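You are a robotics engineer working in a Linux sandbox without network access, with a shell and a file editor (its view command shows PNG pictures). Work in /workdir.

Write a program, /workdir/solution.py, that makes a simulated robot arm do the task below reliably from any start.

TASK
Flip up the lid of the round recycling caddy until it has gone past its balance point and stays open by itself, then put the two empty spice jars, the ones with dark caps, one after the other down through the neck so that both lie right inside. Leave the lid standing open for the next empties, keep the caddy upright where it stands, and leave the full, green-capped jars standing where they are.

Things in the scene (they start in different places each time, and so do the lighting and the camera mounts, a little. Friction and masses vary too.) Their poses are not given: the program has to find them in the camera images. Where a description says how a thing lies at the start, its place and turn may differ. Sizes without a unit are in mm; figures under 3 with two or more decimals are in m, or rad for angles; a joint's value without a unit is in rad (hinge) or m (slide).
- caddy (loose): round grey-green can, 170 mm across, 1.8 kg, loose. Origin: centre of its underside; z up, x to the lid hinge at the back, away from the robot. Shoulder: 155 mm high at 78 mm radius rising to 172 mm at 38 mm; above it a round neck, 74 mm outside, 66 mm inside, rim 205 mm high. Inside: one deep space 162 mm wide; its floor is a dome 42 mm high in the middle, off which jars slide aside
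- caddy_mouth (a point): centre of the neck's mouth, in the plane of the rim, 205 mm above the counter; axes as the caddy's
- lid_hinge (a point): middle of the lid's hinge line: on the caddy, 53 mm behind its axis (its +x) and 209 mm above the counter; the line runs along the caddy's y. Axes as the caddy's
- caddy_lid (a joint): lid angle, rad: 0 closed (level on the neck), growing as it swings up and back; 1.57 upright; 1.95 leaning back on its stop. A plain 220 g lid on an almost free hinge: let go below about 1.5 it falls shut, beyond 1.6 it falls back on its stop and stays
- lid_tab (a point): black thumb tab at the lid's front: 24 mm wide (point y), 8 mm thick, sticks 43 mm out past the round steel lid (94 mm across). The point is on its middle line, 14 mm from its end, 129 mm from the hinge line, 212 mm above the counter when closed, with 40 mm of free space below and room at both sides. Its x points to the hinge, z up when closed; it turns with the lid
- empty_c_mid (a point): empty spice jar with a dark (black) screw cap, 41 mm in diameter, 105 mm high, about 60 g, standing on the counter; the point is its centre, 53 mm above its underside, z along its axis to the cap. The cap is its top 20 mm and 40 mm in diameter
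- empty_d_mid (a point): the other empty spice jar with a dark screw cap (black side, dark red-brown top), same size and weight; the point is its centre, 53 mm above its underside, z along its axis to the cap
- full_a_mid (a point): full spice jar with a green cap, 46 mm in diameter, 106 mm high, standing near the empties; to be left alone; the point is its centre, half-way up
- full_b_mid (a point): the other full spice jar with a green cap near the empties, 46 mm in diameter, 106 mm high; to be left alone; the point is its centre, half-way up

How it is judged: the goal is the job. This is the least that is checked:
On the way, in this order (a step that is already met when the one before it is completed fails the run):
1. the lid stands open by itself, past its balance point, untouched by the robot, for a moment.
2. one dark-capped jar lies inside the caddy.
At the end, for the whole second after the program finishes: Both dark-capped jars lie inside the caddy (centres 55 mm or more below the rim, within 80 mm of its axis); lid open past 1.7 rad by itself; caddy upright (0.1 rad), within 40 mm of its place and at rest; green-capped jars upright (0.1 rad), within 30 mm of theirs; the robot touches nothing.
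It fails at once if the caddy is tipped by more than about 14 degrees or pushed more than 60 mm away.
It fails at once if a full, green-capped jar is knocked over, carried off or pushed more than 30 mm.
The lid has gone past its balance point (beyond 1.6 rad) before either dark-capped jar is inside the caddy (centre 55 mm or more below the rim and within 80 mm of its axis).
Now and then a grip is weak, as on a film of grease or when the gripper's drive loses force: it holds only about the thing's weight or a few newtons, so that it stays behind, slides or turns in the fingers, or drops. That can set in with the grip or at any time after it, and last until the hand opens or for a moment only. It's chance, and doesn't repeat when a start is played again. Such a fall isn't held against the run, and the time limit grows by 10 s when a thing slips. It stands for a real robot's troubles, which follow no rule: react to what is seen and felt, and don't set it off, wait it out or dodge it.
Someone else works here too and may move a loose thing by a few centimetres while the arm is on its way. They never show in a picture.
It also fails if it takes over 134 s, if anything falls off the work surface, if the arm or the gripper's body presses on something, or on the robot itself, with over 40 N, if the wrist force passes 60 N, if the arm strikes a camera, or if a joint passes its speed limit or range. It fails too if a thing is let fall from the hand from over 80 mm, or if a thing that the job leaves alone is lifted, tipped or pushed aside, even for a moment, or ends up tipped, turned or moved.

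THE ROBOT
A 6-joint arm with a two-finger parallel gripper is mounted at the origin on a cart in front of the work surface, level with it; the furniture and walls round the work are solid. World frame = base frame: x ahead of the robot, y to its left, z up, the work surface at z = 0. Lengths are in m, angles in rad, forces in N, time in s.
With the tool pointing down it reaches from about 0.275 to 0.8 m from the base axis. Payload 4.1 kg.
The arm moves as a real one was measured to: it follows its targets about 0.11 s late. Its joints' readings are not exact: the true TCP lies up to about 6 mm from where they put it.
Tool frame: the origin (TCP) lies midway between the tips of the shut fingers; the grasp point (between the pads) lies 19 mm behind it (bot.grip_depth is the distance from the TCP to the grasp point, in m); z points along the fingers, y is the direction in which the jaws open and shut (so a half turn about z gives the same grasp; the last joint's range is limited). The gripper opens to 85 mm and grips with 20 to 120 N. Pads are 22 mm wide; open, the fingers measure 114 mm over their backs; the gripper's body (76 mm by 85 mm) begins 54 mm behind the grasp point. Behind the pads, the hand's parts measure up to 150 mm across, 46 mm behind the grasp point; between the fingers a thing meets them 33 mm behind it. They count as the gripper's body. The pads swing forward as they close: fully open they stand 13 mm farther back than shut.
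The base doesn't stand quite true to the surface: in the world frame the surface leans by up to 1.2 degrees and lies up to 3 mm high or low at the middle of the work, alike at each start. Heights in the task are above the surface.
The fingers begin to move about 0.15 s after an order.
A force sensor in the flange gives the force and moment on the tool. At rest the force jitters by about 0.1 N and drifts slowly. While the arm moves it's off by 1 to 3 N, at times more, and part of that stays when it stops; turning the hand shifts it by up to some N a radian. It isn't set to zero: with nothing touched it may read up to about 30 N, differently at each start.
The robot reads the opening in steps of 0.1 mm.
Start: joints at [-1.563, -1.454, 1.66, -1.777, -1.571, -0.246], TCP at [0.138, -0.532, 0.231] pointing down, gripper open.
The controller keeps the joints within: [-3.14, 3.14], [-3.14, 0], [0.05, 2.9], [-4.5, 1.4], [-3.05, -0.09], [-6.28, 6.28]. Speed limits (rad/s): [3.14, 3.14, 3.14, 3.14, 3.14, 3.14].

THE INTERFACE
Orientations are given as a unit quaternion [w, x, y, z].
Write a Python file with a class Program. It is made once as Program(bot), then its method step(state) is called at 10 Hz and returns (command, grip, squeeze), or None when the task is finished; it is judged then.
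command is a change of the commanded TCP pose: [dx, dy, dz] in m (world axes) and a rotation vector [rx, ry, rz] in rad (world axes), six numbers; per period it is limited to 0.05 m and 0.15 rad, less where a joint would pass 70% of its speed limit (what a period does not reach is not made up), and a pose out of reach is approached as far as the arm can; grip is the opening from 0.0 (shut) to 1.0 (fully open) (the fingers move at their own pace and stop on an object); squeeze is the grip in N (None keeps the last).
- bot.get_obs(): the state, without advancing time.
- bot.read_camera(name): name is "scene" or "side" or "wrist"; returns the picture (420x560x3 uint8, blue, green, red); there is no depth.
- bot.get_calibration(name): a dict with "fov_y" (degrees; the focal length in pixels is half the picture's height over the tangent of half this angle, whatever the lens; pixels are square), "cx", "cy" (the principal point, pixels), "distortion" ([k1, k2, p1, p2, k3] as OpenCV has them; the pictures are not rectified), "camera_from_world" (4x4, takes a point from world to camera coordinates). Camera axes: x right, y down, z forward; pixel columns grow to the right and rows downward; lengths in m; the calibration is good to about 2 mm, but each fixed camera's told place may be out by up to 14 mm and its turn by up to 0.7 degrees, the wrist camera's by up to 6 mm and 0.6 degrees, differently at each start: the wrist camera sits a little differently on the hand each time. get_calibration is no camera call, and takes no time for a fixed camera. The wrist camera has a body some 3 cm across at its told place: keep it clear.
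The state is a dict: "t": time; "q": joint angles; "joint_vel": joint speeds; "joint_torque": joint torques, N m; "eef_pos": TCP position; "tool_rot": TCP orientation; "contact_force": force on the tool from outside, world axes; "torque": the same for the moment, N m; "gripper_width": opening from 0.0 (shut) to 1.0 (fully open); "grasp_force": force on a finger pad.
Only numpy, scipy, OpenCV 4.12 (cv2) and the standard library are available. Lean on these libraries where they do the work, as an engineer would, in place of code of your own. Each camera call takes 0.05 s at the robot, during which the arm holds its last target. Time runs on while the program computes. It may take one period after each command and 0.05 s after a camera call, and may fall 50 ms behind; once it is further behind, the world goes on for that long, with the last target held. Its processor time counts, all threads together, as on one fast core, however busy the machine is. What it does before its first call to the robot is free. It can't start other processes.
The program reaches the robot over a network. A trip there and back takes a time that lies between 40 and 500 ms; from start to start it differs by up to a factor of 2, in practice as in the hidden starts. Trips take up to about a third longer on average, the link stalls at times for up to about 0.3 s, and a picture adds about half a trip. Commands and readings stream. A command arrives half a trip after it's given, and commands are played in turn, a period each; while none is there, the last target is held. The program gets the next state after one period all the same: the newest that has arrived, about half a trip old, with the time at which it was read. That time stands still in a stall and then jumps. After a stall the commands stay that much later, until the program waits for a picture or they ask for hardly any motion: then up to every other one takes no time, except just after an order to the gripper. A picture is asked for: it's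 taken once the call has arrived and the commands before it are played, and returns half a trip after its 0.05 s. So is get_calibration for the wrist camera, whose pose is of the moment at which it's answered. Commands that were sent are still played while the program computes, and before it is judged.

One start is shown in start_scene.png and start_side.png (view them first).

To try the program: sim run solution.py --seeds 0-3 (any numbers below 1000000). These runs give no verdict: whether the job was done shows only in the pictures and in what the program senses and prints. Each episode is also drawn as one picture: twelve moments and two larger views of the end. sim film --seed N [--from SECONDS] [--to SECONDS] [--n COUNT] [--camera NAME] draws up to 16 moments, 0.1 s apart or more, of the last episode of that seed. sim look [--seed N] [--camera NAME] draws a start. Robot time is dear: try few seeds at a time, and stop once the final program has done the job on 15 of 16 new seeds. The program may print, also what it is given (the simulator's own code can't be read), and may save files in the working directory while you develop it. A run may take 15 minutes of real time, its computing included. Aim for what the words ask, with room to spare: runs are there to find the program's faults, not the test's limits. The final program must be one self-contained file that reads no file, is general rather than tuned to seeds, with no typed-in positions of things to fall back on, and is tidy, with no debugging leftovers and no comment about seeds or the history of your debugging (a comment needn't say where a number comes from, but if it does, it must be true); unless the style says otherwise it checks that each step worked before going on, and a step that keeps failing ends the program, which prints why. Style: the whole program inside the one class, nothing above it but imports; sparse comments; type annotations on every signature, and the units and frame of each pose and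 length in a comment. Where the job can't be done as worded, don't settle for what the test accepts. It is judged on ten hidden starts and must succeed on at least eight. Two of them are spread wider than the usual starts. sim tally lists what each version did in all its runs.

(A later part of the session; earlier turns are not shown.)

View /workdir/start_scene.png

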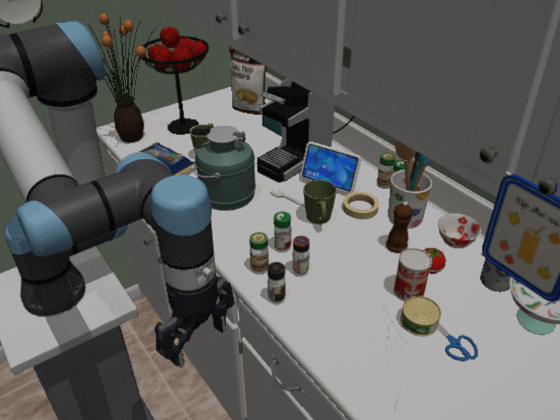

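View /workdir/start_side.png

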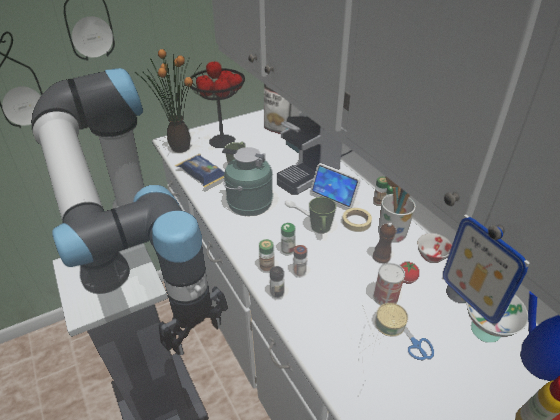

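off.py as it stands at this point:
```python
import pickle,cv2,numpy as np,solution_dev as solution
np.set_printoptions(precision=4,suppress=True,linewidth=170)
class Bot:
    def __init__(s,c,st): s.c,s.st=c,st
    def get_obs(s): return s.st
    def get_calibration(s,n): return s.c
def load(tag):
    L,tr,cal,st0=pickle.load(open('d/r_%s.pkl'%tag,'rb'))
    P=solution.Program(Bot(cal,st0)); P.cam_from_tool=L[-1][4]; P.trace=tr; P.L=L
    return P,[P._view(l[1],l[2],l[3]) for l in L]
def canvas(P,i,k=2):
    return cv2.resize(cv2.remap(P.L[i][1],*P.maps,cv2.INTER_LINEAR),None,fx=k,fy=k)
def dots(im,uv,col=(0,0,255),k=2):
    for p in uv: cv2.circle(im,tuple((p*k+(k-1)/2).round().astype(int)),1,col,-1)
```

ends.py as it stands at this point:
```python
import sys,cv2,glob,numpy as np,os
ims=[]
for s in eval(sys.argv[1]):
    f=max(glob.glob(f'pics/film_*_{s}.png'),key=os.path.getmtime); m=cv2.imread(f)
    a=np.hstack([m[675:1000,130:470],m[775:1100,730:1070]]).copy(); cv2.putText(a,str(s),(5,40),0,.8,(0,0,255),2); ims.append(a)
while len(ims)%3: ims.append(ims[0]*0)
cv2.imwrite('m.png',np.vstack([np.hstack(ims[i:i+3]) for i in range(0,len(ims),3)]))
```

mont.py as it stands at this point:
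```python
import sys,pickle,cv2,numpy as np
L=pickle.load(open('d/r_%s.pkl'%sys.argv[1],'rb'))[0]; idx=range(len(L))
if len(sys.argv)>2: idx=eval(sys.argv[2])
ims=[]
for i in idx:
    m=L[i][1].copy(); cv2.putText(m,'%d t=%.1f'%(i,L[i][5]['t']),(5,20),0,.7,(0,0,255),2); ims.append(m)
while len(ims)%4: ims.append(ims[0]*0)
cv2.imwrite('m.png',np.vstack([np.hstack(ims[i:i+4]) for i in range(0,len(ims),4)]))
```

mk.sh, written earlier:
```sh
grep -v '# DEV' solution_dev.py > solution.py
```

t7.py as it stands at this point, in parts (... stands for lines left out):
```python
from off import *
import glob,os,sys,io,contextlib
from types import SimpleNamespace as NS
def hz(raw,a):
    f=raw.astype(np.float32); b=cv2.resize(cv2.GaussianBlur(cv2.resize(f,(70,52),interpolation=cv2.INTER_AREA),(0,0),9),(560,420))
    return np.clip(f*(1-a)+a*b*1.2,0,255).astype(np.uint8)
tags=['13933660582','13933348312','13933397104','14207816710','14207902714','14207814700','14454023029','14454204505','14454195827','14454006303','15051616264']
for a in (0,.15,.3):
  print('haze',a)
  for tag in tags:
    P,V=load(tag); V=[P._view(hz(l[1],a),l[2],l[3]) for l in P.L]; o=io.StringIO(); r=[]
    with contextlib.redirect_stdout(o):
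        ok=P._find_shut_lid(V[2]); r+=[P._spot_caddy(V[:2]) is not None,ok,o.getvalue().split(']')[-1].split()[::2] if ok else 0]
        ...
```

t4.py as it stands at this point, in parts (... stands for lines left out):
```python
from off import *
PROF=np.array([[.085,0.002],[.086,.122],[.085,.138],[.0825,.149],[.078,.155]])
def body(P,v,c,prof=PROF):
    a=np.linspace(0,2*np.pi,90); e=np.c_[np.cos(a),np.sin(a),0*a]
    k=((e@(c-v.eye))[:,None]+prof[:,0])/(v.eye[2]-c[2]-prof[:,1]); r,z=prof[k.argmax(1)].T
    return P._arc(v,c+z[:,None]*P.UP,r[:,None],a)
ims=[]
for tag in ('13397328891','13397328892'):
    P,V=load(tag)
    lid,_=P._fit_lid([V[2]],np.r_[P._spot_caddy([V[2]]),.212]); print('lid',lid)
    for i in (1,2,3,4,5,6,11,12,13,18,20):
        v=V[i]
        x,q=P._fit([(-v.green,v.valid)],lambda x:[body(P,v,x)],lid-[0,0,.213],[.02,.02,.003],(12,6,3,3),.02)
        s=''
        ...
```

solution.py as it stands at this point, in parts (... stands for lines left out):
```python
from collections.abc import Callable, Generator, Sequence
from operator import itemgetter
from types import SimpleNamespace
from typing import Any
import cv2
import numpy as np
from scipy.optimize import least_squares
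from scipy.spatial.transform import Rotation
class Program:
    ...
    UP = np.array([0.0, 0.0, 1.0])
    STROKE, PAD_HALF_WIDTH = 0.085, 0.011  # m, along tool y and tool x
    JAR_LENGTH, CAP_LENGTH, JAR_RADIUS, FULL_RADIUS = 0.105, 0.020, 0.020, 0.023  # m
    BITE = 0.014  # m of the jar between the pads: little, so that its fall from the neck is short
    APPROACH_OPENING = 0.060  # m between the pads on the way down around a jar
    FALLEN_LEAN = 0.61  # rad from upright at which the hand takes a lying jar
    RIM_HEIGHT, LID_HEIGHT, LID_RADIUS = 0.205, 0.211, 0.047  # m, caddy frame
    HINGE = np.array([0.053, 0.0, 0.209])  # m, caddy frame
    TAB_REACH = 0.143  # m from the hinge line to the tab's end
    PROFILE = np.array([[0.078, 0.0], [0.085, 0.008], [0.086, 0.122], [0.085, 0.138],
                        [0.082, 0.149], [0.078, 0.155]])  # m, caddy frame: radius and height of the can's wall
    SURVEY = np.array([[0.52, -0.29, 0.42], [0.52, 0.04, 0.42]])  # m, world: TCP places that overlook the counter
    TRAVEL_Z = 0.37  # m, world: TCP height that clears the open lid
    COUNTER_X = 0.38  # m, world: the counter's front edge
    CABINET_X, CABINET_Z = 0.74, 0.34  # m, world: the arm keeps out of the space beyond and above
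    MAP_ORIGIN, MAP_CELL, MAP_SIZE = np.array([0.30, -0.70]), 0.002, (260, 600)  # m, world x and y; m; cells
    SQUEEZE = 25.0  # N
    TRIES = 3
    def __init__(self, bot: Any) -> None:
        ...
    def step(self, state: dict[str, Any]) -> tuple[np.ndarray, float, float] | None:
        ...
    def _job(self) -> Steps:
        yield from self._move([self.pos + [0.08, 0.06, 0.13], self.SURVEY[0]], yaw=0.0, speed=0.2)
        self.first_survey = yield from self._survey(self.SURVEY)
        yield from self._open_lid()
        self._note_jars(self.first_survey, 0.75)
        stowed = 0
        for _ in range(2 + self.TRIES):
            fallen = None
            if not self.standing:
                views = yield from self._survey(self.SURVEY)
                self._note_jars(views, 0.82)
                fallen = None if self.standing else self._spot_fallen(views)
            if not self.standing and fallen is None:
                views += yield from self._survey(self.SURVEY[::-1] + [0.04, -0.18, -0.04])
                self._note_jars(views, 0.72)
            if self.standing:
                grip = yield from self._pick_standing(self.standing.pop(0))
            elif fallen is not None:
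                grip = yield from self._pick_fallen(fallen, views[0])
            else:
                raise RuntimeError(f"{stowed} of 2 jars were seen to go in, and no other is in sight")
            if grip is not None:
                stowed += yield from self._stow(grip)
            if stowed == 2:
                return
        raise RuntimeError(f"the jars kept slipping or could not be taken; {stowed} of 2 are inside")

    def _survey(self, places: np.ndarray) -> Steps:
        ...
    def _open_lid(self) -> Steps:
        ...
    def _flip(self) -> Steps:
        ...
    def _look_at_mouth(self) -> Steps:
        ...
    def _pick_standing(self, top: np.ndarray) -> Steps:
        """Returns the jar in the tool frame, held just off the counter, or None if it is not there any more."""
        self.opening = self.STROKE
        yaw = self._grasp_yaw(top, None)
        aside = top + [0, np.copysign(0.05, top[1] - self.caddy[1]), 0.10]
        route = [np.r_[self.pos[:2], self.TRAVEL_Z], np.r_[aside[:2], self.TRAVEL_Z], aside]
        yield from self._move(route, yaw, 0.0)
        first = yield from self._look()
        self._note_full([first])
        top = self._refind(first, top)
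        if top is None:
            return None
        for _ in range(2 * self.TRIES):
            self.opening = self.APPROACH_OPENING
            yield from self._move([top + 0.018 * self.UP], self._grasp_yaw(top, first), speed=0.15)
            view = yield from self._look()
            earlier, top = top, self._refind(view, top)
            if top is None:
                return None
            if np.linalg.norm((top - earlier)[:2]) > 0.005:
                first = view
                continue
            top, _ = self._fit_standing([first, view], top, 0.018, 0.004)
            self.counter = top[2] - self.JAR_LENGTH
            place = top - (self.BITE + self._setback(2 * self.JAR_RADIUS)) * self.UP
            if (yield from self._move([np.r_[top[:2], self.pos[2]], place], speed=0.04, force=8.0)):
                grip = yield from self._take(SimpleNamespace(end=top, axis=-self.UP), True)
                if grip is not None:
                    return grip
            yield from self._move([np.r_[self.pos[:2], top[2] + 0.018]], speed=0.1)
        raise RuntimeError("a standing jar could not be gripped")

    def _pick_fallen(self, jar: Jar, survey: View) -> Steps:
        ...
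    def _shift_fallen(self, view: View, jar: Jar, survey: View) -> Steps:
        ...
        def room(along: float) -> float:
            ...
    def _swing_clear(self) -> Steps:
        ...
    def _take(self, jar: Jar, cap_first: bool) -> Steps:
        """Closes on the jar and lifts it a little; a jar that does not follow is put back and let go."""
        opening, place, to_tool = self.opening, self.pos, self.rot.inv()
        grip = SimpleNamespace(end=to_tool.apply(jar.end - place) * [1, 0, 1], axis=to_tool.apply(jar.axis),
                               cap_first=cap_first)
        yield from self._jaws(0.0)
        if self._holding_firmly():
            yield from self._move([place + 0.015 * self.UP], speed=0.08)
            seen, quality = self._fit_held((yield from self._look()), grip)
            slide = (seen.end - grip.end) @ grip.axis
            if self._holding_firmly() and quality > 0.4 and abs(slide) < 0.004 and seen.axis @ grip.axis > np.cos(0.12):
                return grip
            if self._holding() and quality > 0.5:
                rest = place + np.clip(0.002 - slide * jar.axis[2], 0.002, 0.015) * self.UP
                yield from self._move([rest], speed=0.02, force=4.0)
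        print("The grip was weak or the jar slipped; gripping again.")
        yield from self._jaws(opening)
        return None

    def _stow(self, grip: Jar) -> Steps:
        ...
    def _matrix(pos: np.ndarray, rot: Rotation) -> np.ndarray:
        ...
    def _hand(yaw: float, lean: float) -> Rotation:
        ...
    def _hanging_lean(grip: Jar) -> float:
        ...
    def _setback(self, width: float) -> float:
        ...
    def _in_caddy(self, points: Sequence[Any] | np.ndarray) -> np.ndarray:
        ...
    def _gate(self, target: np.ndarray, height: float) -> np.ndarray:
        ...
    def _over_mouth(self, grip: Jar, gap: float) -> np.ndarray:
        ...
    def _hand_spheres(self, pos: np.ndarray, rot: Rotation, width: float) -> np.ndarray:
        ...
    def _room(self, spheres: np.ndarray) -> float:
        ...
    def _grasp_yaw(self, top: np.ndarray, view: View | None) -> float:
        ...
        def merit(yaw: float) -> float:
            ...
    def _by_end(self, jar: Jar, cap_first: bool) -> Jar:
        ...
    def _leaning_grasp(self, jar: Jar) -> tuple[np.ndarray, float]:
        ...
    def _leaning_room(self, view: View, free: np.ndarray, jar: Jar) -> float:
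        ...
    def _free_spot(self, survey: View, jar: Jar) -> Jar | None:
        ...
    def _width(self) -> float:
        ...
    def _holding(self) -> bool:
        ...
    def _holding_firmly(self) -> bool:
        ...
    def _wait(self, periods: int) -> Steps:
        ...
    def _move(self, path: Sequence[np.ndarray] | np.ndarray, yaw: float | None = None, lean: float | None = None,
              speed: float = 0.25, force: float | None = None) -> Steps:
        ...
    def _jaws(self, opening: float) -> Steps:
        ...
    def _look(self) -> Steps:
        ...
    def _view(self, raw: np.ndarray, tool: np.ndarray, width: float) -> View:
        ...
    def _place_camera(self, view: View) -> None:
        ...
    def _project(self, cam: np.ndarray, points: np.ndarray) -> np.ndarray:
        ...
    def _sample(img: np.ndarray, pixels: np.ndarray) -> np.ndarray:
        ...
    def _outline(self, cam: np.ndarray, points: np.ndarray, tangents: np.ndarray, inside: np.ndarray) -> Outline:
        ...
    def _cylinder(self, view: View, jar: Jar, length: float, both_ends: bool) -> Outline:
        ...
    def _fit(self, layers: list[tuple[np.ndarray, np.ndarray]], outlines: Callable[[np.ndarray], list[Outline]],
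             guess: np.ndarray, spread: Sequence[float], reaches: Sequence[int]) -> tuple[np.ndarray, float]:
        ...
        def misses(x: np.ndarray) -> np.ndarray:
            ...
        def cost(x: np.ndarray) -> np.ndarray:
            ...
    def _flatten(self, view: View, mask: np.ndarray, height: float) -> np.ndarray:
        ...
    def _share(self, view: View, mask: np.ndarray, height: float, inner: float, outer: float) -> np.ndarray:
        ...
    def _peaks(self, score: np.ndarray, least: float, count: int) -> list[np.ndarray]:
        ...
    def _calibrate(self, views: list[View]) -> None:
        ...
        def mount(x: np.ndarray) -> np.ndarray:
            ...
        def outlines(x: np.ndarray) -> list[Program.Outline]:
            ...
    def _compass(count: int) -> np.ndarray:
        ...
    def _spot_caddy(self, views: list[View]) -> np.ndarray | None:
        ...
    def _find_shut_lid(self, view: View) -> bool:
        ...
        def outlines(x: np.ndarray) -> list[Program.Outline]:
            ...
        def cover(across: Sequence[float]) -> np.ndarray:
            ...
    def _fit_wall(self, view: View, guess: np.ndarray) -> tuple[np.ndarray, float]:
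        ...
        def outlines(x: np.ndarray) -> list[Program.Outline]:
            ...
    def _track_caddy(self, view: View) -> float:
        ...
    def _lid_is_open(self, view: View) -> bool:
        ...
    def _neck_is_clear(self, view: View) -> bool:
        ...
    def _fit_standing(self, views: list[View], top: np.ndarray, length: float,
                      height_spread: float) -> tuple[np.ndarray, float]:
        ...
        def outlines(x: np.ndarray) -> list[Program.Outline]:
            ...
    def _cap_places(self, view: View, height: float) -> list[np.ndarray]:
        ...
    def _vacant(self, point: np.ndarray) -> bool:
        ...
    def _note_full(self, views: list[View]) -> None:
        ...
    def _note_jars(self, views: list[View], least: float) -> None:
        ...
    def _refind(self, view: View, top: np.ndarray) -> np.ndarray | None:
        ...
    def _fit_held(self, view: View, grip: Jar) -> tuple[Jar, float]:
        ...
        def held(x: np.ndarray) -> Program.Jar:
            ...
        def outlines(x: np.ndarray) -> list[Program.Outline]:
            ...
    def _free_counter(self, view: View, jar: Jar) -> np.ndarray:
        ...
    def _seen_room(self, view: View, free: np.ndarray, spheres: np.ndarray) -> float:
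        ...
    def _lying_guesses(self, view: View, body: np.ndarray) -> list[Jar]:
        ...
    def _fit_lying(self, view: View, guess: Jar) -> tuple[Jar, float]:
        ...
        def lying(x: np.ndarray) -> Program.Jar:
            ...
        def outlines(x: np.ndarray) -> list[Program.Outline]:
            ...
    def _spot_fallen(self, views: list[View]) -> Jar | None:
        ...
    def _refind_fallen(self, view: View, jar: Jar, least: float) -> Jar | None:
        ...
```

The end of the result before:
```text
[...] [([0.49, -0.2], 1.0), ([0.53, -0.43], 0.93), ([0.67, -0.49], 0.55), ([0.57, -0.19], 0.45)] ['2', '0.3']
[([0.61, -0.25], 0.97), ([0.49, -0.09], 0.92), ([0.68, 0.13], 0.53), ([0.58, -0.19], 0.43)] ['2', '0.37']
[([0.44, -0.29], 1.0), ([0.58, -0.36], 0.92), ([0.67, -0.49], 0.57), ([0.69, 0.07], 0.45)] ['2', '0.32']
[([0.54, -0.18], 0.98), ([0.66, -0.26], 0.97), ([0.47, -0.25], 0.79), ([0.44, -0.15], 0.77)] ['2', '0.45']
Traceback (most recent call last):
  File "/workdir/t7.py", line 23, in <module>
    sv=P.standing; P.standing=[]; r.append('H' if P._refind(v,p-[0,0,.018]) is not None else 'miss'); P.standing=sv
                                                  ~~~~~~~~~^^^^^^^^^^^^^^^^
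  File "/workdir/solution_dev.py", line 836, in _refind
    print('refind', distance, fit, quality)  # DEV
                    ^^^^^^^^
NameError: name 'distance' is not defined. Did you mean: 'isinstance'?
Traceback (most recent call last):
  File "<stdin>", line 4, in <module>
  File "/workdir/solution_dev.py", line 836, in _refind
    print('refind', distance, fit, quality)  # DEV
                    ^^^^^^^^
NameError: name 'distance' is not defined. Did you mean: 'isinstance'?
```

```bash
cd /workdir; python - <<'E'
s=open('solution_dev.py').read()
def rep(a,b):
    global s
    assert s.count(a)==1,(s.count(a),a); s=s.replace(a,b)
rep("print('refind', distance, fit","print('refind', fit")
a=s.index("        stowed = 0\n"); b=s.index("            if grip is not None:\n                stowed")
s=s[:a]+"""        stowed, missed = 0, False
        for _ in range(2 + self.TRIES):
            fallen = None
            if not self.standing:
                views = yield from self._survey(self.SURVEY)
                self._note_jars(views, 0.82)
                if missed or not self.standing:
                    fallen = self._spot_fallen(views)
                if fallen is None and not self.standing:
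                    views += yield from self._survey(self.SURVEY[::-1] + [0.04, -0.18, -0.04])
                    self._note_jars(views, 0.72)
            if fallen is not None:
                self.standing = []
                grip = yield from self._pick_fallen(fallen, views[0])
            elif self.standing:
                grip = yield from self._pick_standing(self.standing.pop(0))
            else:
                raise RuntimeError(f"{stowed} of 2 jars were seen to go in, and no other is in sight")
            missed = grip is None
"""+s[b:].replace("            if grip is not None:\n                stowed","            if not missed:\n                stowed",1)
open('solution_dev.py','w').write(s)
E
python t7.py | cut -c1-150 | grep -c -e miss -e False
python - <<'E' | grep -e refind -e case
from off import *
import numpy as np
for tag,i,old in (('14454006303',6,[.6084,-.2453,.105]),('14207902714',6,[.4313,-.3297,.105]),('13397328892',8,[.641,-.303,.106])):
    P,V=load(tag); P._find_shut_lid(V[2]); print('case moved',P._refind(V[i],np.array(old)))
E
sh mk.sh; awk 'length>120{print FNR": "$0}' solution.py; sim run solution.py --seeds 206 | grep -v drawn;  sim run solution.py --seeds 300-307 | grep -v drawn
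```

```text
0
refind [ 0.5919 -0.2544  0.1075] 0.95
refind [ 0.592  -0.2544  0.1074] 0.9666666666666667
case moved [ 0.592  -0.2544  0.1074]
refind [ 0.4323 -0.3316  0.1048] 0.11666666666666667
refind [ 0.4393 -0.3174  0.1085] 0.98
refind [ 0.4129 -0.3263  0.106 ] 0.4
case moved [ 0.4393 -0.3174  0.1085]
refind [ 0.6414 -0.304   0.1058] 0.13333333333333333
refind [ 0.6593 -0.3129  0.103 ] 1.0
refind [ 0.6282 -0.3155  0.1052] 0.36666666666666664
refind [ 0.6103 -0.3561  0.1069] 0.15
case moved [ 0.6593 -0.3129  0.103 ]
738:         return self._fit([(0.25 * np.sqrt(view.light) - view.green, view.valid)], outlines, guess, [0.02, 0.02, 0.002], (12, 6, 3, 3))
seed 206: ran (56.57 s, 1.3 s of it while the program computed)
  peaks (forces smoothed over 0.04 s; joint_speed as a share of its limit): {'wrist_N': 3.7, 'joint_speed': 0.46}; upsets: ['empty_c was moved 22 mm at 24.3 s']
  printed:
    Done: the lid stands open and both empty jars are inside.
1 run
seed 300: ran (60.11 s, 1.17 s of it while the program computed)
  peaks (forces smoothed over 0.04 s; joint_speed as a share of its limit): {'wrist_N': 4.03, 'joint_speed': 0.46}; upsets: ['empty_c was moved 15 mm at 26.1 s']
  printed:
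    Done: the lid stands open and both empty jars are inside.
seed 301: ran (57.36 s, 1.3 s of it while the program computed)
  peaks (forces smoothed over 0.04 s; joint_speed as a share of its limit): {'wrist_N': 3.6, 'joint_speed': 0.46}; upsets: ['empty_c was moved 23 mm at 23.1 s']
  printed:
    Done: the lid stands open and both empty jars are inside.
seed 302: ran (62.73 s, 1.23 s of it while the program computed)
  peaks (forces smoothed over 0.04 s; joint_speed as a share of its limit): {'wrist_N': 3.04, 'joint_speed': 0.46}; upsets: ['empty_c was moved 35 mm at 25.2 s']
  printed:
    Done: the lid stands open and both empty jars are inside.
seed 303: ran (59.33 s, 1.33 s of it while the program computed)
  peaks (forces smoothed over 0.04 s; joint_speed as a share of its limit): {'wrist_N': 3.8, 'joint_speed': 0.46}
  printed:
    Done: the lid stands open and both empty jars are inside.
seed 304: ran (57.43 s, 1.39 s of it while the program computed)
  peaks (forces smoothed over 0.04 s; joint_speed as a share of its limit): {'wrist_N': 3.67, 'joint_speed': 0.46}
  printed:
    Done: the lid stands open and both empty jars are inside.
seed 305: ran (75.03 s, 1.7 s of it while the program computed)
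  peaks (forces smoothed over 0.04 s; joint_speed as a share of its limit): {'wrist_N': 3.6, 'joint_speed': 0.46}; upsets: ['empty_c was moved 32 mm at 22.0 s']
  printed:
    The grip was weak or the jar slipped; gripping again.
    The grip was weak or the jar slipped; gripping again.
    Done: the lid stands open and both empty jars are inside.
seed 306: ran (57.68 s, 1.37 s of it while the program computed)
  peaks (forces smoothed over 0.04 s; joint_speed as a share of its limit): {'wrist_N': 3.84, 'joint_speed': 0.45}; upsets: ['empty_c was moved 31 mm at 21.7 s']
  printed:
    Done: the lid stands open and both empty jars are inside.
seed 307: ran (71.79 s, 1.43 s of it while the program computed)
  peaks (forces smoothed over 0.04 s; joint_speed as a share of its limit): {'wrist_N': 8.21, 'joint_speed': 0.46}
  printed:
    The grip was weak or the jar slipped; gripping again.
    Done: the lid stands open and both empty jars are inside.
8 run
```

```bash
cd /workdir; cat solution_dev.py devtail.py > dev.py; for s in 305 203; do sim run dev.py --seeds $s > o$s.txt & done; wait; cat o305.txt o203.txt | grep -e seed -e held -e weak -e Done -e Stop -e mouth -e hover -e TAG -e peaks| cut -c1-200
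```

```text
seed 305: ran (61.78 s, 1.28 s of it while the program computed)
  peaks (forces smoothed over 0.04 s; joint_speed as a share of its limit): {'wrist_N': 3.6, 'joint_speed': 0.46}; upsets: ['empty_c was moved 32 mm at 22.2 s']
    hover [ 0.0769  0.6553 -0.1535]
    held 28.7 0.03929806791569087 [0.1321 0.     0.0613] [-0.019   0.     -0.0002] 0.7368421052631579
    mouth 32.9 0.00016782729154980104 [-0.0346  0.     -0.6545] [ 0.0045  0.     -0.    ] 0.8210526315789474
    hover [-1.1948  1.2037  0.8406]
    held 49.1 0.03929806791569087 [0.1076 0.     0.1979] [-0.0158  0.     -0.0001] 0.7684210526315789
    mouth 53.8 6.779175898512947e-05 [-0.0042  0.     -0.1866] [ 0.0006  0.     -0.    ] 0.4105263157894737
    Done: the lid stands open and both empty jars are inside.
    TAG 15582009624 15
seed 305 drawn, picture: /workdir/pics/film_48_305.png
seed 203: ran (62.47 s, 1.31 s of it while the program computed)
  peaks (forces smoothed over 0.04 s; joint_speed as a share of its limit): {'wrist_N': 3.23, 'joint_speed': 0.46}; upsets: ['empty_c was moved 23 mm at 25.2 s']
    hover [ 0.8299  1.3225 -0.7477]
    held 30.3 0.03929806791569087 [ 0.0687  0.     -1.0711] [-0.0085  0.     -0.    ] 0.6413043478260869
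    mouth 33.9 0.0004402226669695705 [-0.1098  0.     -1.5861] [ 0.0128  0.     -0.0001] 0.75
    hover [-0.583   1.2954  0.9927]
    held 50.3 0.03929806791569087 [ 0.1622  0.     -0.296 ] [-0.0222  0.     -0.0002] 0.6630434782608695
    mouth 54.1 9.616055309279483e-05 [-0.0361  0.     -0.799 ] [ 0.0046  0.     -0.    ] 0.7391304347826086
    Done: the lid stands open and both empty jars are inside.
    TAG 15582009180 15
seed 203 drawn, picture: /workdir/pics/film_47_203.png
```

```bash
cd /workdir; python - <<'E'
s=open('solution_dev.py').read()
a="""        return self._fit([(0.25 * np.sqrt(view.light) - view.green, view.valid)], outlines, guess, [0.02, 0.02, 0.002], (12, 6, 3, 3))
"""
assert a in s
s=s.replace(a,"""        unlike_can = 0.25 * np.sqrt(view.light) - view.green
        return self._fit([(unlike_can, view.valid)], outlines, guess, [0.02, 0.02, 0.002], (12, 6, 3, 3))
""")
open('solution_dev.py','w').write(s)
E
cat > drop.py <<'E'
    dropped=False
    def _stow(self,grip):
        g=super()._stow(grip)
        if self.dropped: return (yield from g)
        self.dropped=True; k=np.random.default_rng(int(self.tag)).integers(4,19)
        for i in range(k): yield next(g)
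        self.opening=.052; print('DROP',k,self.pos)
        return (yield from g)
E
cat solution_dev.py devtail.py drop.py > dev.py; sim run dev.py --seeds 20-25 | grep -v -e refind -e '^    fallen' -e fits -e '  full' -e calib -e hover -e ' top' -e track -e open\  -e neck\  -e wall -e ' lid \[' -e ' jar \['| cut -c1-200
```

```text
seed 20: ran (89.08 s, 4.39 s of it while the program computed)
  peaks (forces smoothed over 0.04 s; joint_speed as a share of its limit): {'wrist_N': 3.68, 'joint_speed': 0.52}; upsets: ['empty_c was moved 26 mm at 21.7 s']
  printed:
    held 27.9 0.03929806791569087 [0.1377 0.     0.1087] [-0.02    0.     -0.0002] 0.6344086021505376
    DROP 9 [ 0.4115 -0.2438  0.2189]
    The jar was lost on the way; looking for it.
    held 41.4 0.03929806791569087 [0.1695 0.     0.0532] [-0.0244  0.     -0.0003] 0.7956989247311828
    mouth 46.0 0.00025341919110431337 [-0.0419  0.     -0.606 ] [ 0.0055  0.     -0.    ] 0.8602150537634409
    refallen [(namespace(end=array([ 0.4035, -0.0917,  0.019 ]), axis=array([ 0.0226, -0.9997,  0.    ])), 0.7897727272727273)]
    ends 0.06206175091095936 True
    refallen [(namespace(end=array([ 0.4028, -0.0896,  0.019 ]), axis=array([-0.0097, -1.    ,  0.    ])), 0.5795454545454546), (namespace(end=array([ 0.4092, -0.0929,  0.019 ]), axis=array([-0.5397, 
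    held 72.6 0.03929806791569087 [1.7506 0.     0.6544] [-0.0546  0.      0.0711] 0.4827586206896552
    mouth 80.4 0.0 [-0.0649  0.      0.2525] [ 0.0197  0.     -0.0293] 0.42735042735042733
    TAG 15665328091 21
seed 21: ran (86.03 s, 3.47 s of it while the program computed)
  peaks (forces smoothed over 0.04 s; joint_speed as a share of its limit): {'wrist_N': 3.6, 'joint_speed': 0.46}
  printed:
    held 27.4 0.03929806791569087 [0.1588 0.     0.0778] [-0.0229  0.     -0.0003] 0.8631578947368421
    DROP 7 [ 0.5372 -0.2991  0.18  ]
    The jar was lost on the way; looking for it.
    held 40.2 0.03917564402810305 [ 0.1519  0.     -0.1457] [-0.0213  0.     -0.0002] 0.8260869565217391
    mouth 44.6 9.196103052968671e-05 [ 0.1685  0.     -0.5414] [-0.0223  0.     -0.0002] 0.8804347826086957
    refallen [(namespace(end=array([ 0.5436, -0.1487,  0.0214]), axis=array([-0.057 , -0.9984,  0.    ])), 0.8068181818181818)]
    ends 0.0064972331708596405 False
    refallen [(namespace(end=array([ 0.5447, -0.1495,  0.0214]), axis=array([-0.0836, -0.9965,  0.    ])), 0.8068181818181818)]
    held 70.3 0.03929806791569087 [1.0771 0.     0.5927] [-0.0132  0.      0.0185] 0.7
    mouth 77.7 0.0 [1.5116 0.     0.9338] [-0.0112 -0.      0.0157] 0.6894409937888198
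    TAG 15665191050 21
seed 22: ran (87.4 s, 2.06 s of it while the program computed)
  peaks (forces smoothed over 0.04 s; joint_speed as a share of its limit): {'wrist_N': 3.33, 'joint_speed': 0.46}
  printed:
    held 29.5 0.03991018735362998 [ 0.1906  0.     -0.2009] [-0.0265  0.     -0.0003] 0.7653061224489796
    The grip was weak or the jar slipped; gripping again.
    held 37.2 0.03917564402810305 [0.1824 0.     0.0958] [-0.0264  0.     -0.0003] 0.7526881720430108
    DROP 5 [ 0.5358 -0.3198  0.1432]
    The jar was lost on the way; looking for it.
    held 50.2 0.03929806791569087 [ 0.1308  0.     -0.5737] [-0.0173  0.     -0.0001] 0.7419354838709677
    mouth 53.5 0.00038500510774596303 [-0.0238  0.     -1.194 ] [ 0.0029  0.     -0.    ] 0.717391304347826
    held 75.2 0.03917564402810305 [ 0.1796  0.     -0.0629] [-0.0254  0.     -0.0003] 0.7956989247311828
    mouth 79.4 6.687213426243021e-06 [-0.0313  0.     -1.1561] [ 0.0038  0.     -0.    ] 0.8804347826086957
    TAG 15665338384 23
seed 23: ran (65.07 s, 4.0 s of it while the program computed)
  peaks (forces smoothed over 0.04 s; joint_speed as a share of its limit): {'wrist_N': 3.23, 'joint_speed': 0.46}; upsets: ['empty_c was moved 27 mm at 21.9 s']
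  printed:
    held 28.3 0.03929806791569087 [ 0.1085  0.     -0.1675] [-0.0151  0.     -0.0001] 0.7634408602150538
    DROP 14 [ 0.5376 -0.106   0.3037]
    The jar was lost on the way; looking for it.
    held 41.5 0.03929806791569087 [ 0.0284  0.     -0.2723] [-0.0039  0.     -0.    ] 0.5806451612903226
    mouth 45.5 9.573401139267992e-05 [-0.0616  0.     -0.595 ] [ 0.0081  0.     -0.    ] 0.3118279569892473
    Stopped: 1 of 2 jars were seen to go in, and no other is in sight
    TAG 15665302465 18
seed 24: ran (93.99 s, 3.04 s of it while the program computed)
  peaks (forces smoothed over 0.04 s; joint_speed as a share of its limit): {'wrist_N': 3.47, 'joint_speed': 0.51}; upsets: ['empty_c was moved 35 mm at 22.2 s']
  printed:
    held 28.6 0.03929806791569087 [ 0.1534  0.     -0.1801] [-0.0214  0.     -0.0002] 0.6630434782608695
    DROP 10 [ 0.5306 -0.1219  0.2702]
    The jar was lost on the way; looking for it.
    held 41.3 0.03929806791569087 [-0.2226  0.     -0.7009] [ 0.0289  0.     -0.0004] 0.723404255319149
    mouth 45.2 0.00020497946254932509 [-0.0264  0.     -0.9654] [ 0.0033  0.     -0.    ] 0.7065217391304348
    refallen [(namespace(end=array([ 0.664 , -0.0435,  0.021 ]), axis=array([-0.9296, -0.3685,  0.    ])), 0.8636363636363636)]
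    ends 0.049832036631342135 False
    refallen [(namespace(end=array([ 0.6656, -0.0433,  0.021 ]), axis=array([-0.9324, -0.3614,  0.    ])), 0.8409090909090909)]
    held 74.6 0.03942049180327869 [ 1.5179 -0.      0.8651] [-0.0178  0.      0.0247] 0.68125
    mouth 85.1 0.0 [ 0.5201 -0.      0.3205] [-0.0032  0.      0.0045] 0.7924528301886793
    TAG 15726900838 21
seed 25: ran (91.38 s, 3.42 s of it while the program computed)
  peaks (forces smoothed over 0.04 s; joint_speed as a share of its limit): {'wrist_N': 3.79, 'joint_speed': 0.48}
  printed:
    held 29.6 0.03929806791569087 [ 0.1503  0.     -0.4899] [-0.0201  0.     -0.0002] 0.7446808510638298
    DROP 4 [ 0.487  -0.3368  0.1332]
    The jar was lost on the way; looking for it.
    held 42.9 0.03929806791569087 [0.1287 0.     0.056 ] [-0.0185  0.     -0.0002] 0.6595744680851063
    mouth 47.1 0.0004305375611413069 [-0.0689  0.     -1.2784] [ 0.0083  0.     -0.    ] 0.925531914893617
    refallen [(namespace(end=array([ 0.4993, -0.2064,  0.0194]), axis=array([-0.0961, -0.9954,  0.    ])), 0.8125)]
    ends 0.03838430418261428 False
    refallen [(namespace(end=array([ 0.5001, -0.204 ,  0.0194]), axis=array([-0.1088, -0.9941,  0.    ])), 0.7556818181818182)]
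    held 75.0 0.03942049180327869 [-0.3323  0.     -0.179 ] [ 0.0034  0.     -0.0049] 0.610062893081761
    mouth 82.3 0.0 [-0.1436  0.      0.0289] [ 0.0085 -0.     -0.0123] 0.6352201257861635
    TAG 15745065410 21
seed 20 drawn, picture: /workdir/pics/film_54_20.png
seed 21 drawn, picture: /workdir/pics/film_54_21.png
seed 22 drawn, picture: /workdir/pics/film_54_22.png
seed 23 drawn, picture: /workdir/pics/film_54_23.png
seed 24 drawn, picture: /workdir/pics/film_54_24.png
seed 25 drawn, picture: /workdir/pics/film_54_25.png
6 run
```

```bash
cd /workdir; python ends.py "range(20,26)"; cp m.png m0.png; python mont.py 15665302465 "range(14,18)"; sim film --seed 23 --from 29 --to 35 --n 12 --camera scene
```

View /workdir/m0.png

View /workdir/m.png

```text
picture: /workdir/pics/part_1_23.png
```

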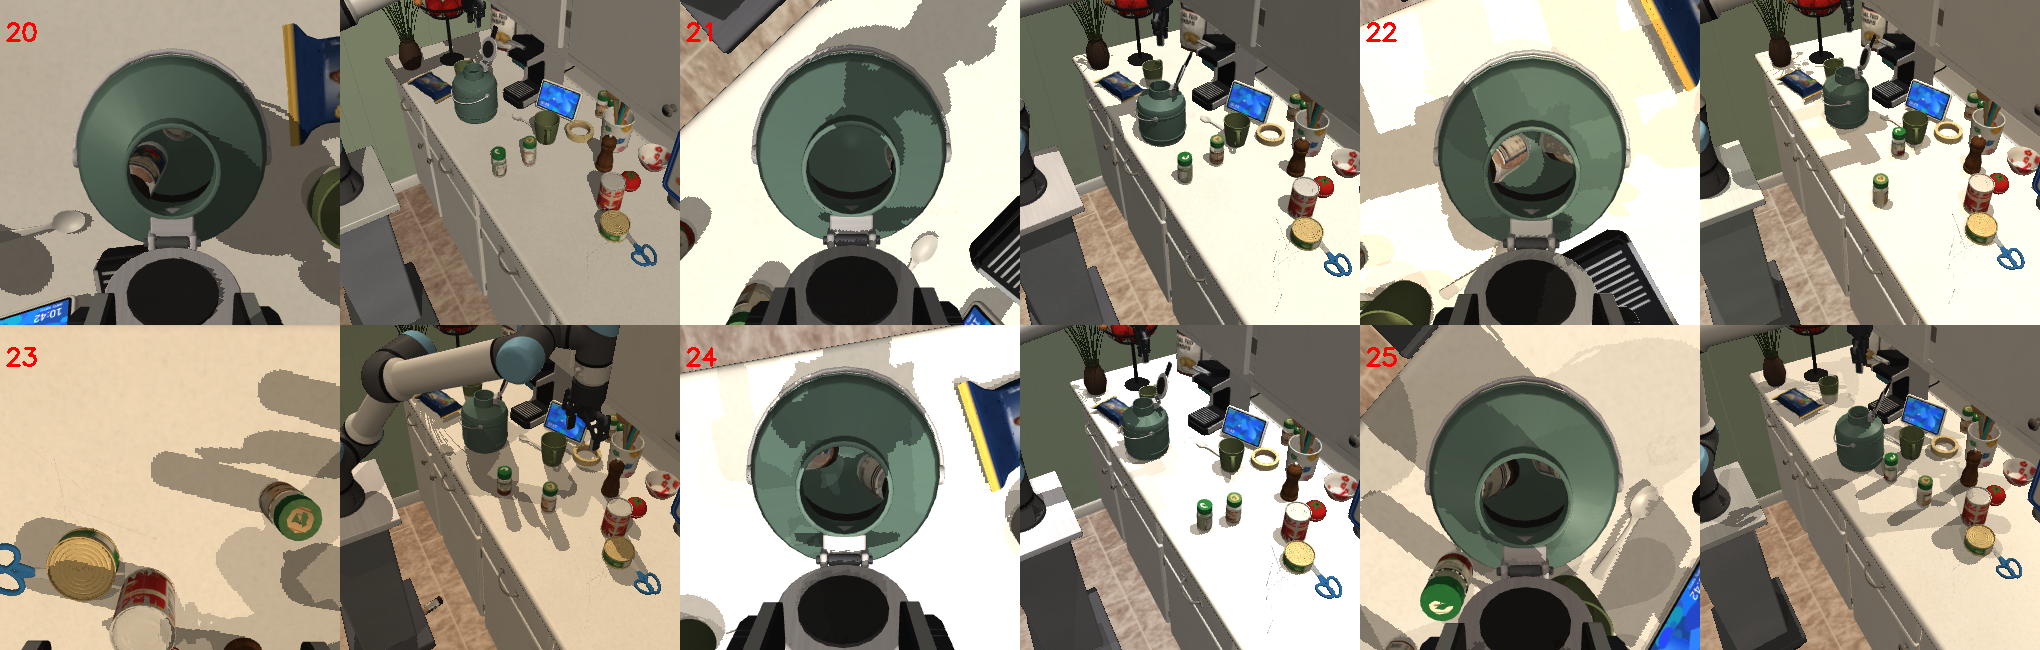

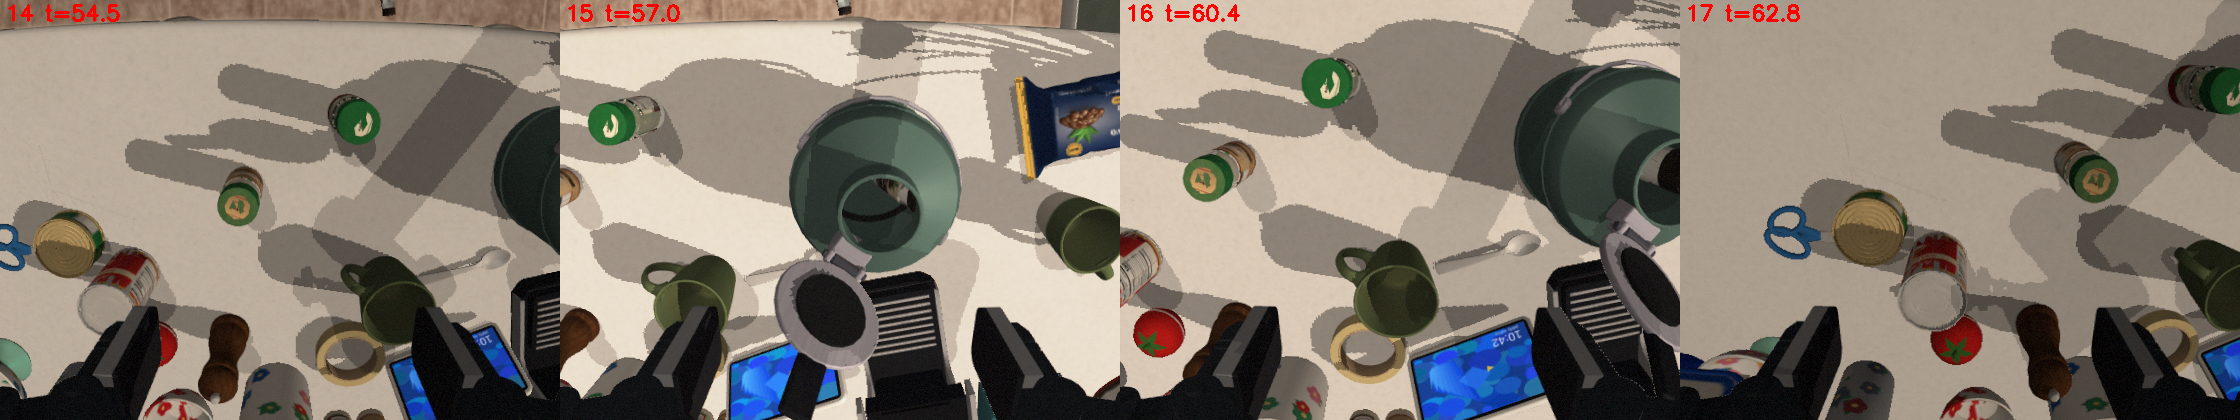

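```bash
cd /workdir; sed -i 's/if self._holding_firmly() and quality > 0.4 and abs/if self._holding_firmly() and quality > 0.3 and abs/' solution_dev.py; sh mk.sh; awk 'length>120{print FNR": "$0}' solution.py; python - <<'E'
import ast
t=ast.parse(open('/workdir/solution.py').read())
print([type(n).__name__ for n in t.body])
for n in ast.walk(t):
    if isinstance(n,ast.Lambda): print('lambda',n.lineno)
    if isinstance(n,ast.FunctionDef):
        if n.returns is None or any(a.annotation is None and a.arg!='self' for a in n.args.args): print('unannotated',n.name)
        if n.name.startswith('_') and not n.name.startswith('__') and open('/workdir/solution.py').read().count(n.name+'(')<2: print('unused',n.name)
E
grep -n -i -e seed -e DEV -e pickle -e 'open(' solution.py; sim run solution.py --seeds 400-407 | grep -v -e drawn -e printed; sim run solution.py --seeds 408-415 | grep -v -e drawn -e printed; python ends.py "range(400,416)"
```

View /workdir/m.png

```text
['ImportFrom', 'ImportFrom', 'ImportFrom', 'ImportFrom', 'Import', 'Import', 'ImportFrom', 'ImportFrom', 'ClassDef']
139:                if self._lid_is_open(view):
347:        if not self._lid_is_open(view):
755:    def _lid_is_open(self, view: View) -> bool:
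seed 400: ran (56.56 s, 1.2 s of it while the program computed)
  peaks (forces smoothed over 0.04 s; joint_speed as a share of its limit): {'wrist_N': 3.65, 'joint_speed': 0.46}
    Done: the lid stands open and both empty jars are inside.
seed 401: ran (58.55 s, 1.49 s of it while the program computed)
  peaks (forces smoothed over 0.04 s; joint_speed as a share of its limit): {'wrist_N': 2.68, 'joint_speed': 0.46}; upsets: ['empty_c was moved 19 mm at 23.9 s']
    Done: the lid stands open and both empty jars are inside.
seed 402: ran (65.66 s, 1.6 s of it while the program computed)
  peaks (forces smoothed over 0.04 s; joint_speed as a share of its limit): {'wrist_N': 3.35, 'joint_speed': 0.46}; upsets: ['empty_c was moved 20 mm at 23.8 s']
    Done: the lid stands open and both empty jars are inside.
seed 403: ran (58.69 s, 1.18 s of it while the program computed)
  peaks (forces smoothed over 0.04 s; joint_speed as a share of its limit): {'wrist_N': 3.79, 'joint_speed': 0.46}; upsets: ['empty_c was moved 28 mm at 41.5 s']
    Done: the lid stands open and both empty jars are inside.
seed 404: ran (60.98 s, 1.62 s of it while the program computed)
  peaks (forces smoothed over 0.04 s; joint_speed as a share of its limit): {'wrist_N': 3.51, 'joint_speed': 0.46}; upsets: ['empty_c was moved 27 mm at 22.3 s']
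    Done: the lid stands open and both empty jars are inside.
seed 405: ran (59.83 s, 1.56 s of it while the program computed)
  peaks (forces smoothed over 0.04 s; joint_speed as a share of its limit): {'wrist_N': 3.19, 'joint_speed': 0.46}
    Done: the lid stands open and both empty jars are inside.
seed 406: ran (61.34 s, 1.43 s of it while the program computed)
  peaks (forces smoothed over 0.04 s; joint_speed as a share of its limit): {'wrist_N': 4.01, 'joint_speed': 0.46}
    Done: the lid stands open and both empty jars are inside.
seed 407: ran (56.91 s, 1.18 s of it while the program computed)
  peaks (forces smoothed over 0.04 s; joint_speed as a share of its limit): {'wrist_N': 3.2, 'joint_speed': 0.46}
    Done: the lid stands open and both empty jars are inside.
8 run
seed 408: ran (58.17 s, 1.39 s of it while the program computed)
  peaks (forces smoothed over 0.04 s; joint_speed as a share of its limit): {'wrist_N': 4.01, 'joint_speed': 0.46}; upsets: ['empty_c was moved 26 mm at 21.6 s']
    Done: the lid stands open and both empty jars are inside.
seed 409: ran (62.7 s, 1.44 s of it while the program computed)
  peaks (forces smoothed over 0.04 s; joint_speed as a share of its limit): {'wrist_N': 3.91, 'joint_speed': 0.46}
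    Done: the lid stands open and both empty jars are inside.
seed 410: ran (61.44 s, 1.23 s of it while the program computed)
  peaks (forces smoothed over 0.04 s; joint_speed as a share of its limit): {'wrist_N': 3.51, 'joint_speed': 0.46}
    Done: the lid stands open and both empty jars are inside.
seed 411: ran (63.1 s, 1.29 s of it while the program computed)
  peaks (forces smoothed over 0.04 s; joint_speed as a share of its limit): {'wrist_N': 3.48, 'joint_speed': 0.46}; upsets: ['empty_c was moved 29 mm at 24.1 s']
    Done: the lid stands open and both empty jars are inside.
seed 412: ran (59.17 s, 1.2 s of it while the program computed)
  peaks (forces smoothed over 0.04 s; joint_speed as a share of its limit): {'wrist_N': 3.45, 'joint_speed': 0.46}
    Done: the lid stands open and both empty jars are inside.
seed 413: ran (62.13 s, 1.53 s of it while the program computed)
  peaks (forces smoothed over 0.04 s; joint_speed as a share of its limit): {'wrist_N': 3.28, 'joint_speed': 0.46}; upsets: ['empty_c was moved 29 mm at 42.8 s']
    Done: the lid stands open and both empty jars are inside.
seed 414: ran (57.82 s, 1.26 s of it while the program computed)
  peaks (forces smoothed over 0.04 s; joint_speed as a share of its limit): {'wrist_N': 3.74, 'joint_speed': 0.46}
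    Done: the lid stands open and both empty jars are inside.
seed 415: ran (58.34 s, 1.28 s of it while the program computed)
  peaks (forces smoothed over 0.04 s; joint_speed as a share of its limit): {'wrist_N': 3.93, 'joint_speed': 0.46}
    Done: the lid stands open and both empty jars are inside.
8 run
```

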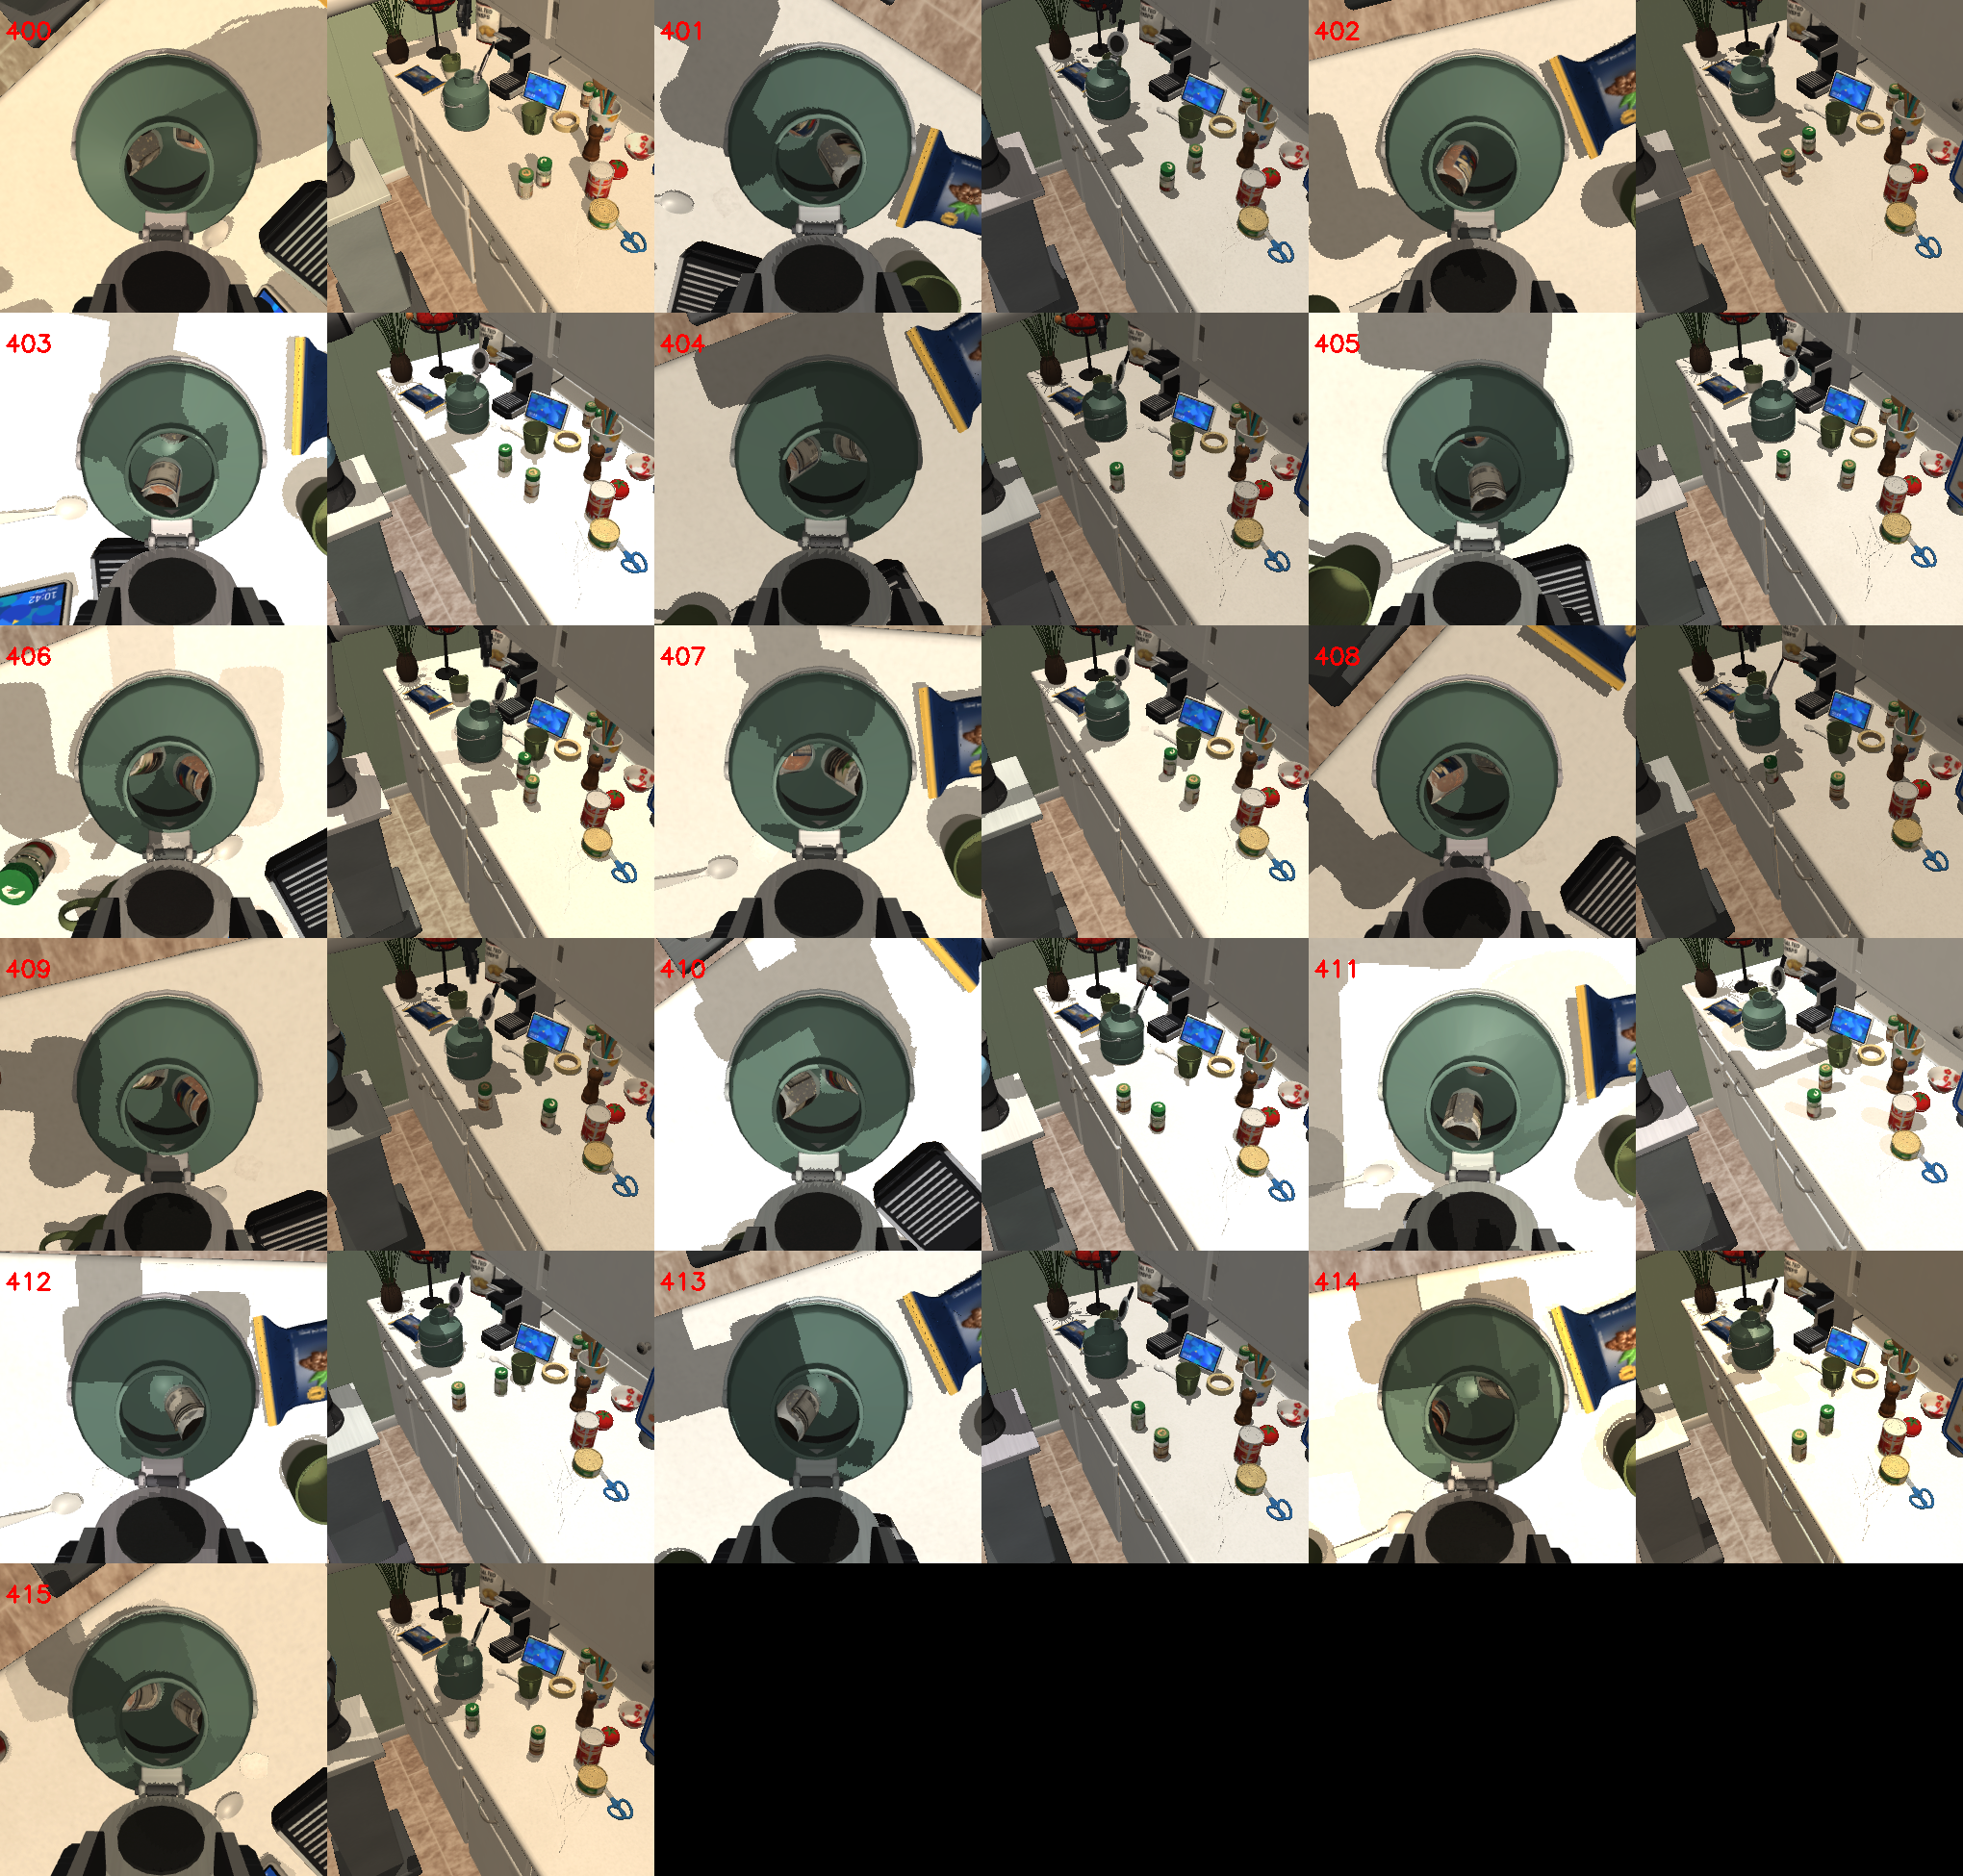

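```bash
cd /workdir; sim tally | tail -30; mkdir -p dev_files; for f in *.py *.txt *.sh m.png m0.png d; do [ "$f" != solution.py ] && mv "$f" dev_files/; done; rm -rf __pycache__; ls; wc -l solution.py
```

```text
versions 1-3: 6 runs
version 4, dev.py: 2 runs, on seeds 2-3; peak wrist force 31 N, highest fall 1005 mm, largest shift of a thing to be left alone 2 mm
version 5, dev.py: 3 runs, on seeds 4-6; peak wrist force 10 N, highest fall 123 mm, largest shift of a thing to be left alone 0 mm
version 6, dev.py: 4 runs, on seeds 7-10; peak wrist force 4 N, highest fall 123 mm, largest shift of a thing to be left alone 0 mm
version 7, dev.py: 4 runs, on seeds 9-12; peak wrist force 4 N, highest fall 111 mm, largest shift of a thing to be left alone 2 mm
version 8, solution.py: 8 runs, on seeds 100-107; peak wrist force 4 N, highest fall 50 mm, largest shift of a thing to be left alone 0 mm
version 9, dev.py: 1 runs, on seeds 107; peak wrist force 2 N, highest fall 0 mm, largest shift of a thing to be left alone 0 mm
version 10, solution.py: 8 runs, on seeds 200-207; peak wrist force 4 N, highest fall 57 mm, largest shift of a thing to be left alone 0 mm
version 11, dev.py: 1 runs, on seeds 206; peak wrist force 2 N, highest fall 0 mm, largest shift of a thing to be left alone 0 mm
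version 12, solution.py: 9 runs, on seeds 206,300-307; peak wrist force 8 N, highest fall 57 mm, largest shift of a thing to be left alone 0 mm
version 13, dev.py: 2 runs, on seeds 203,305; peak wrist force 4 N, highest fall 57 mm, largest shift of a thing to be left alone 0 mm
version 14, dev.py: 6 runs, on seeds 20-25; peak wrist force 4 N, highest fall 887 mm, largest shift of a thing to be left alone 0 mm
version 15, solution.py as it stands: 16 runs, on seeds 400-415; peak wrist force 4 N, highest fall 57 mm, largest shift of a thing to be left alone 0 mm
dev_files
pics
solution.py
start_scene.png
start_side.png
923 solution.py
```

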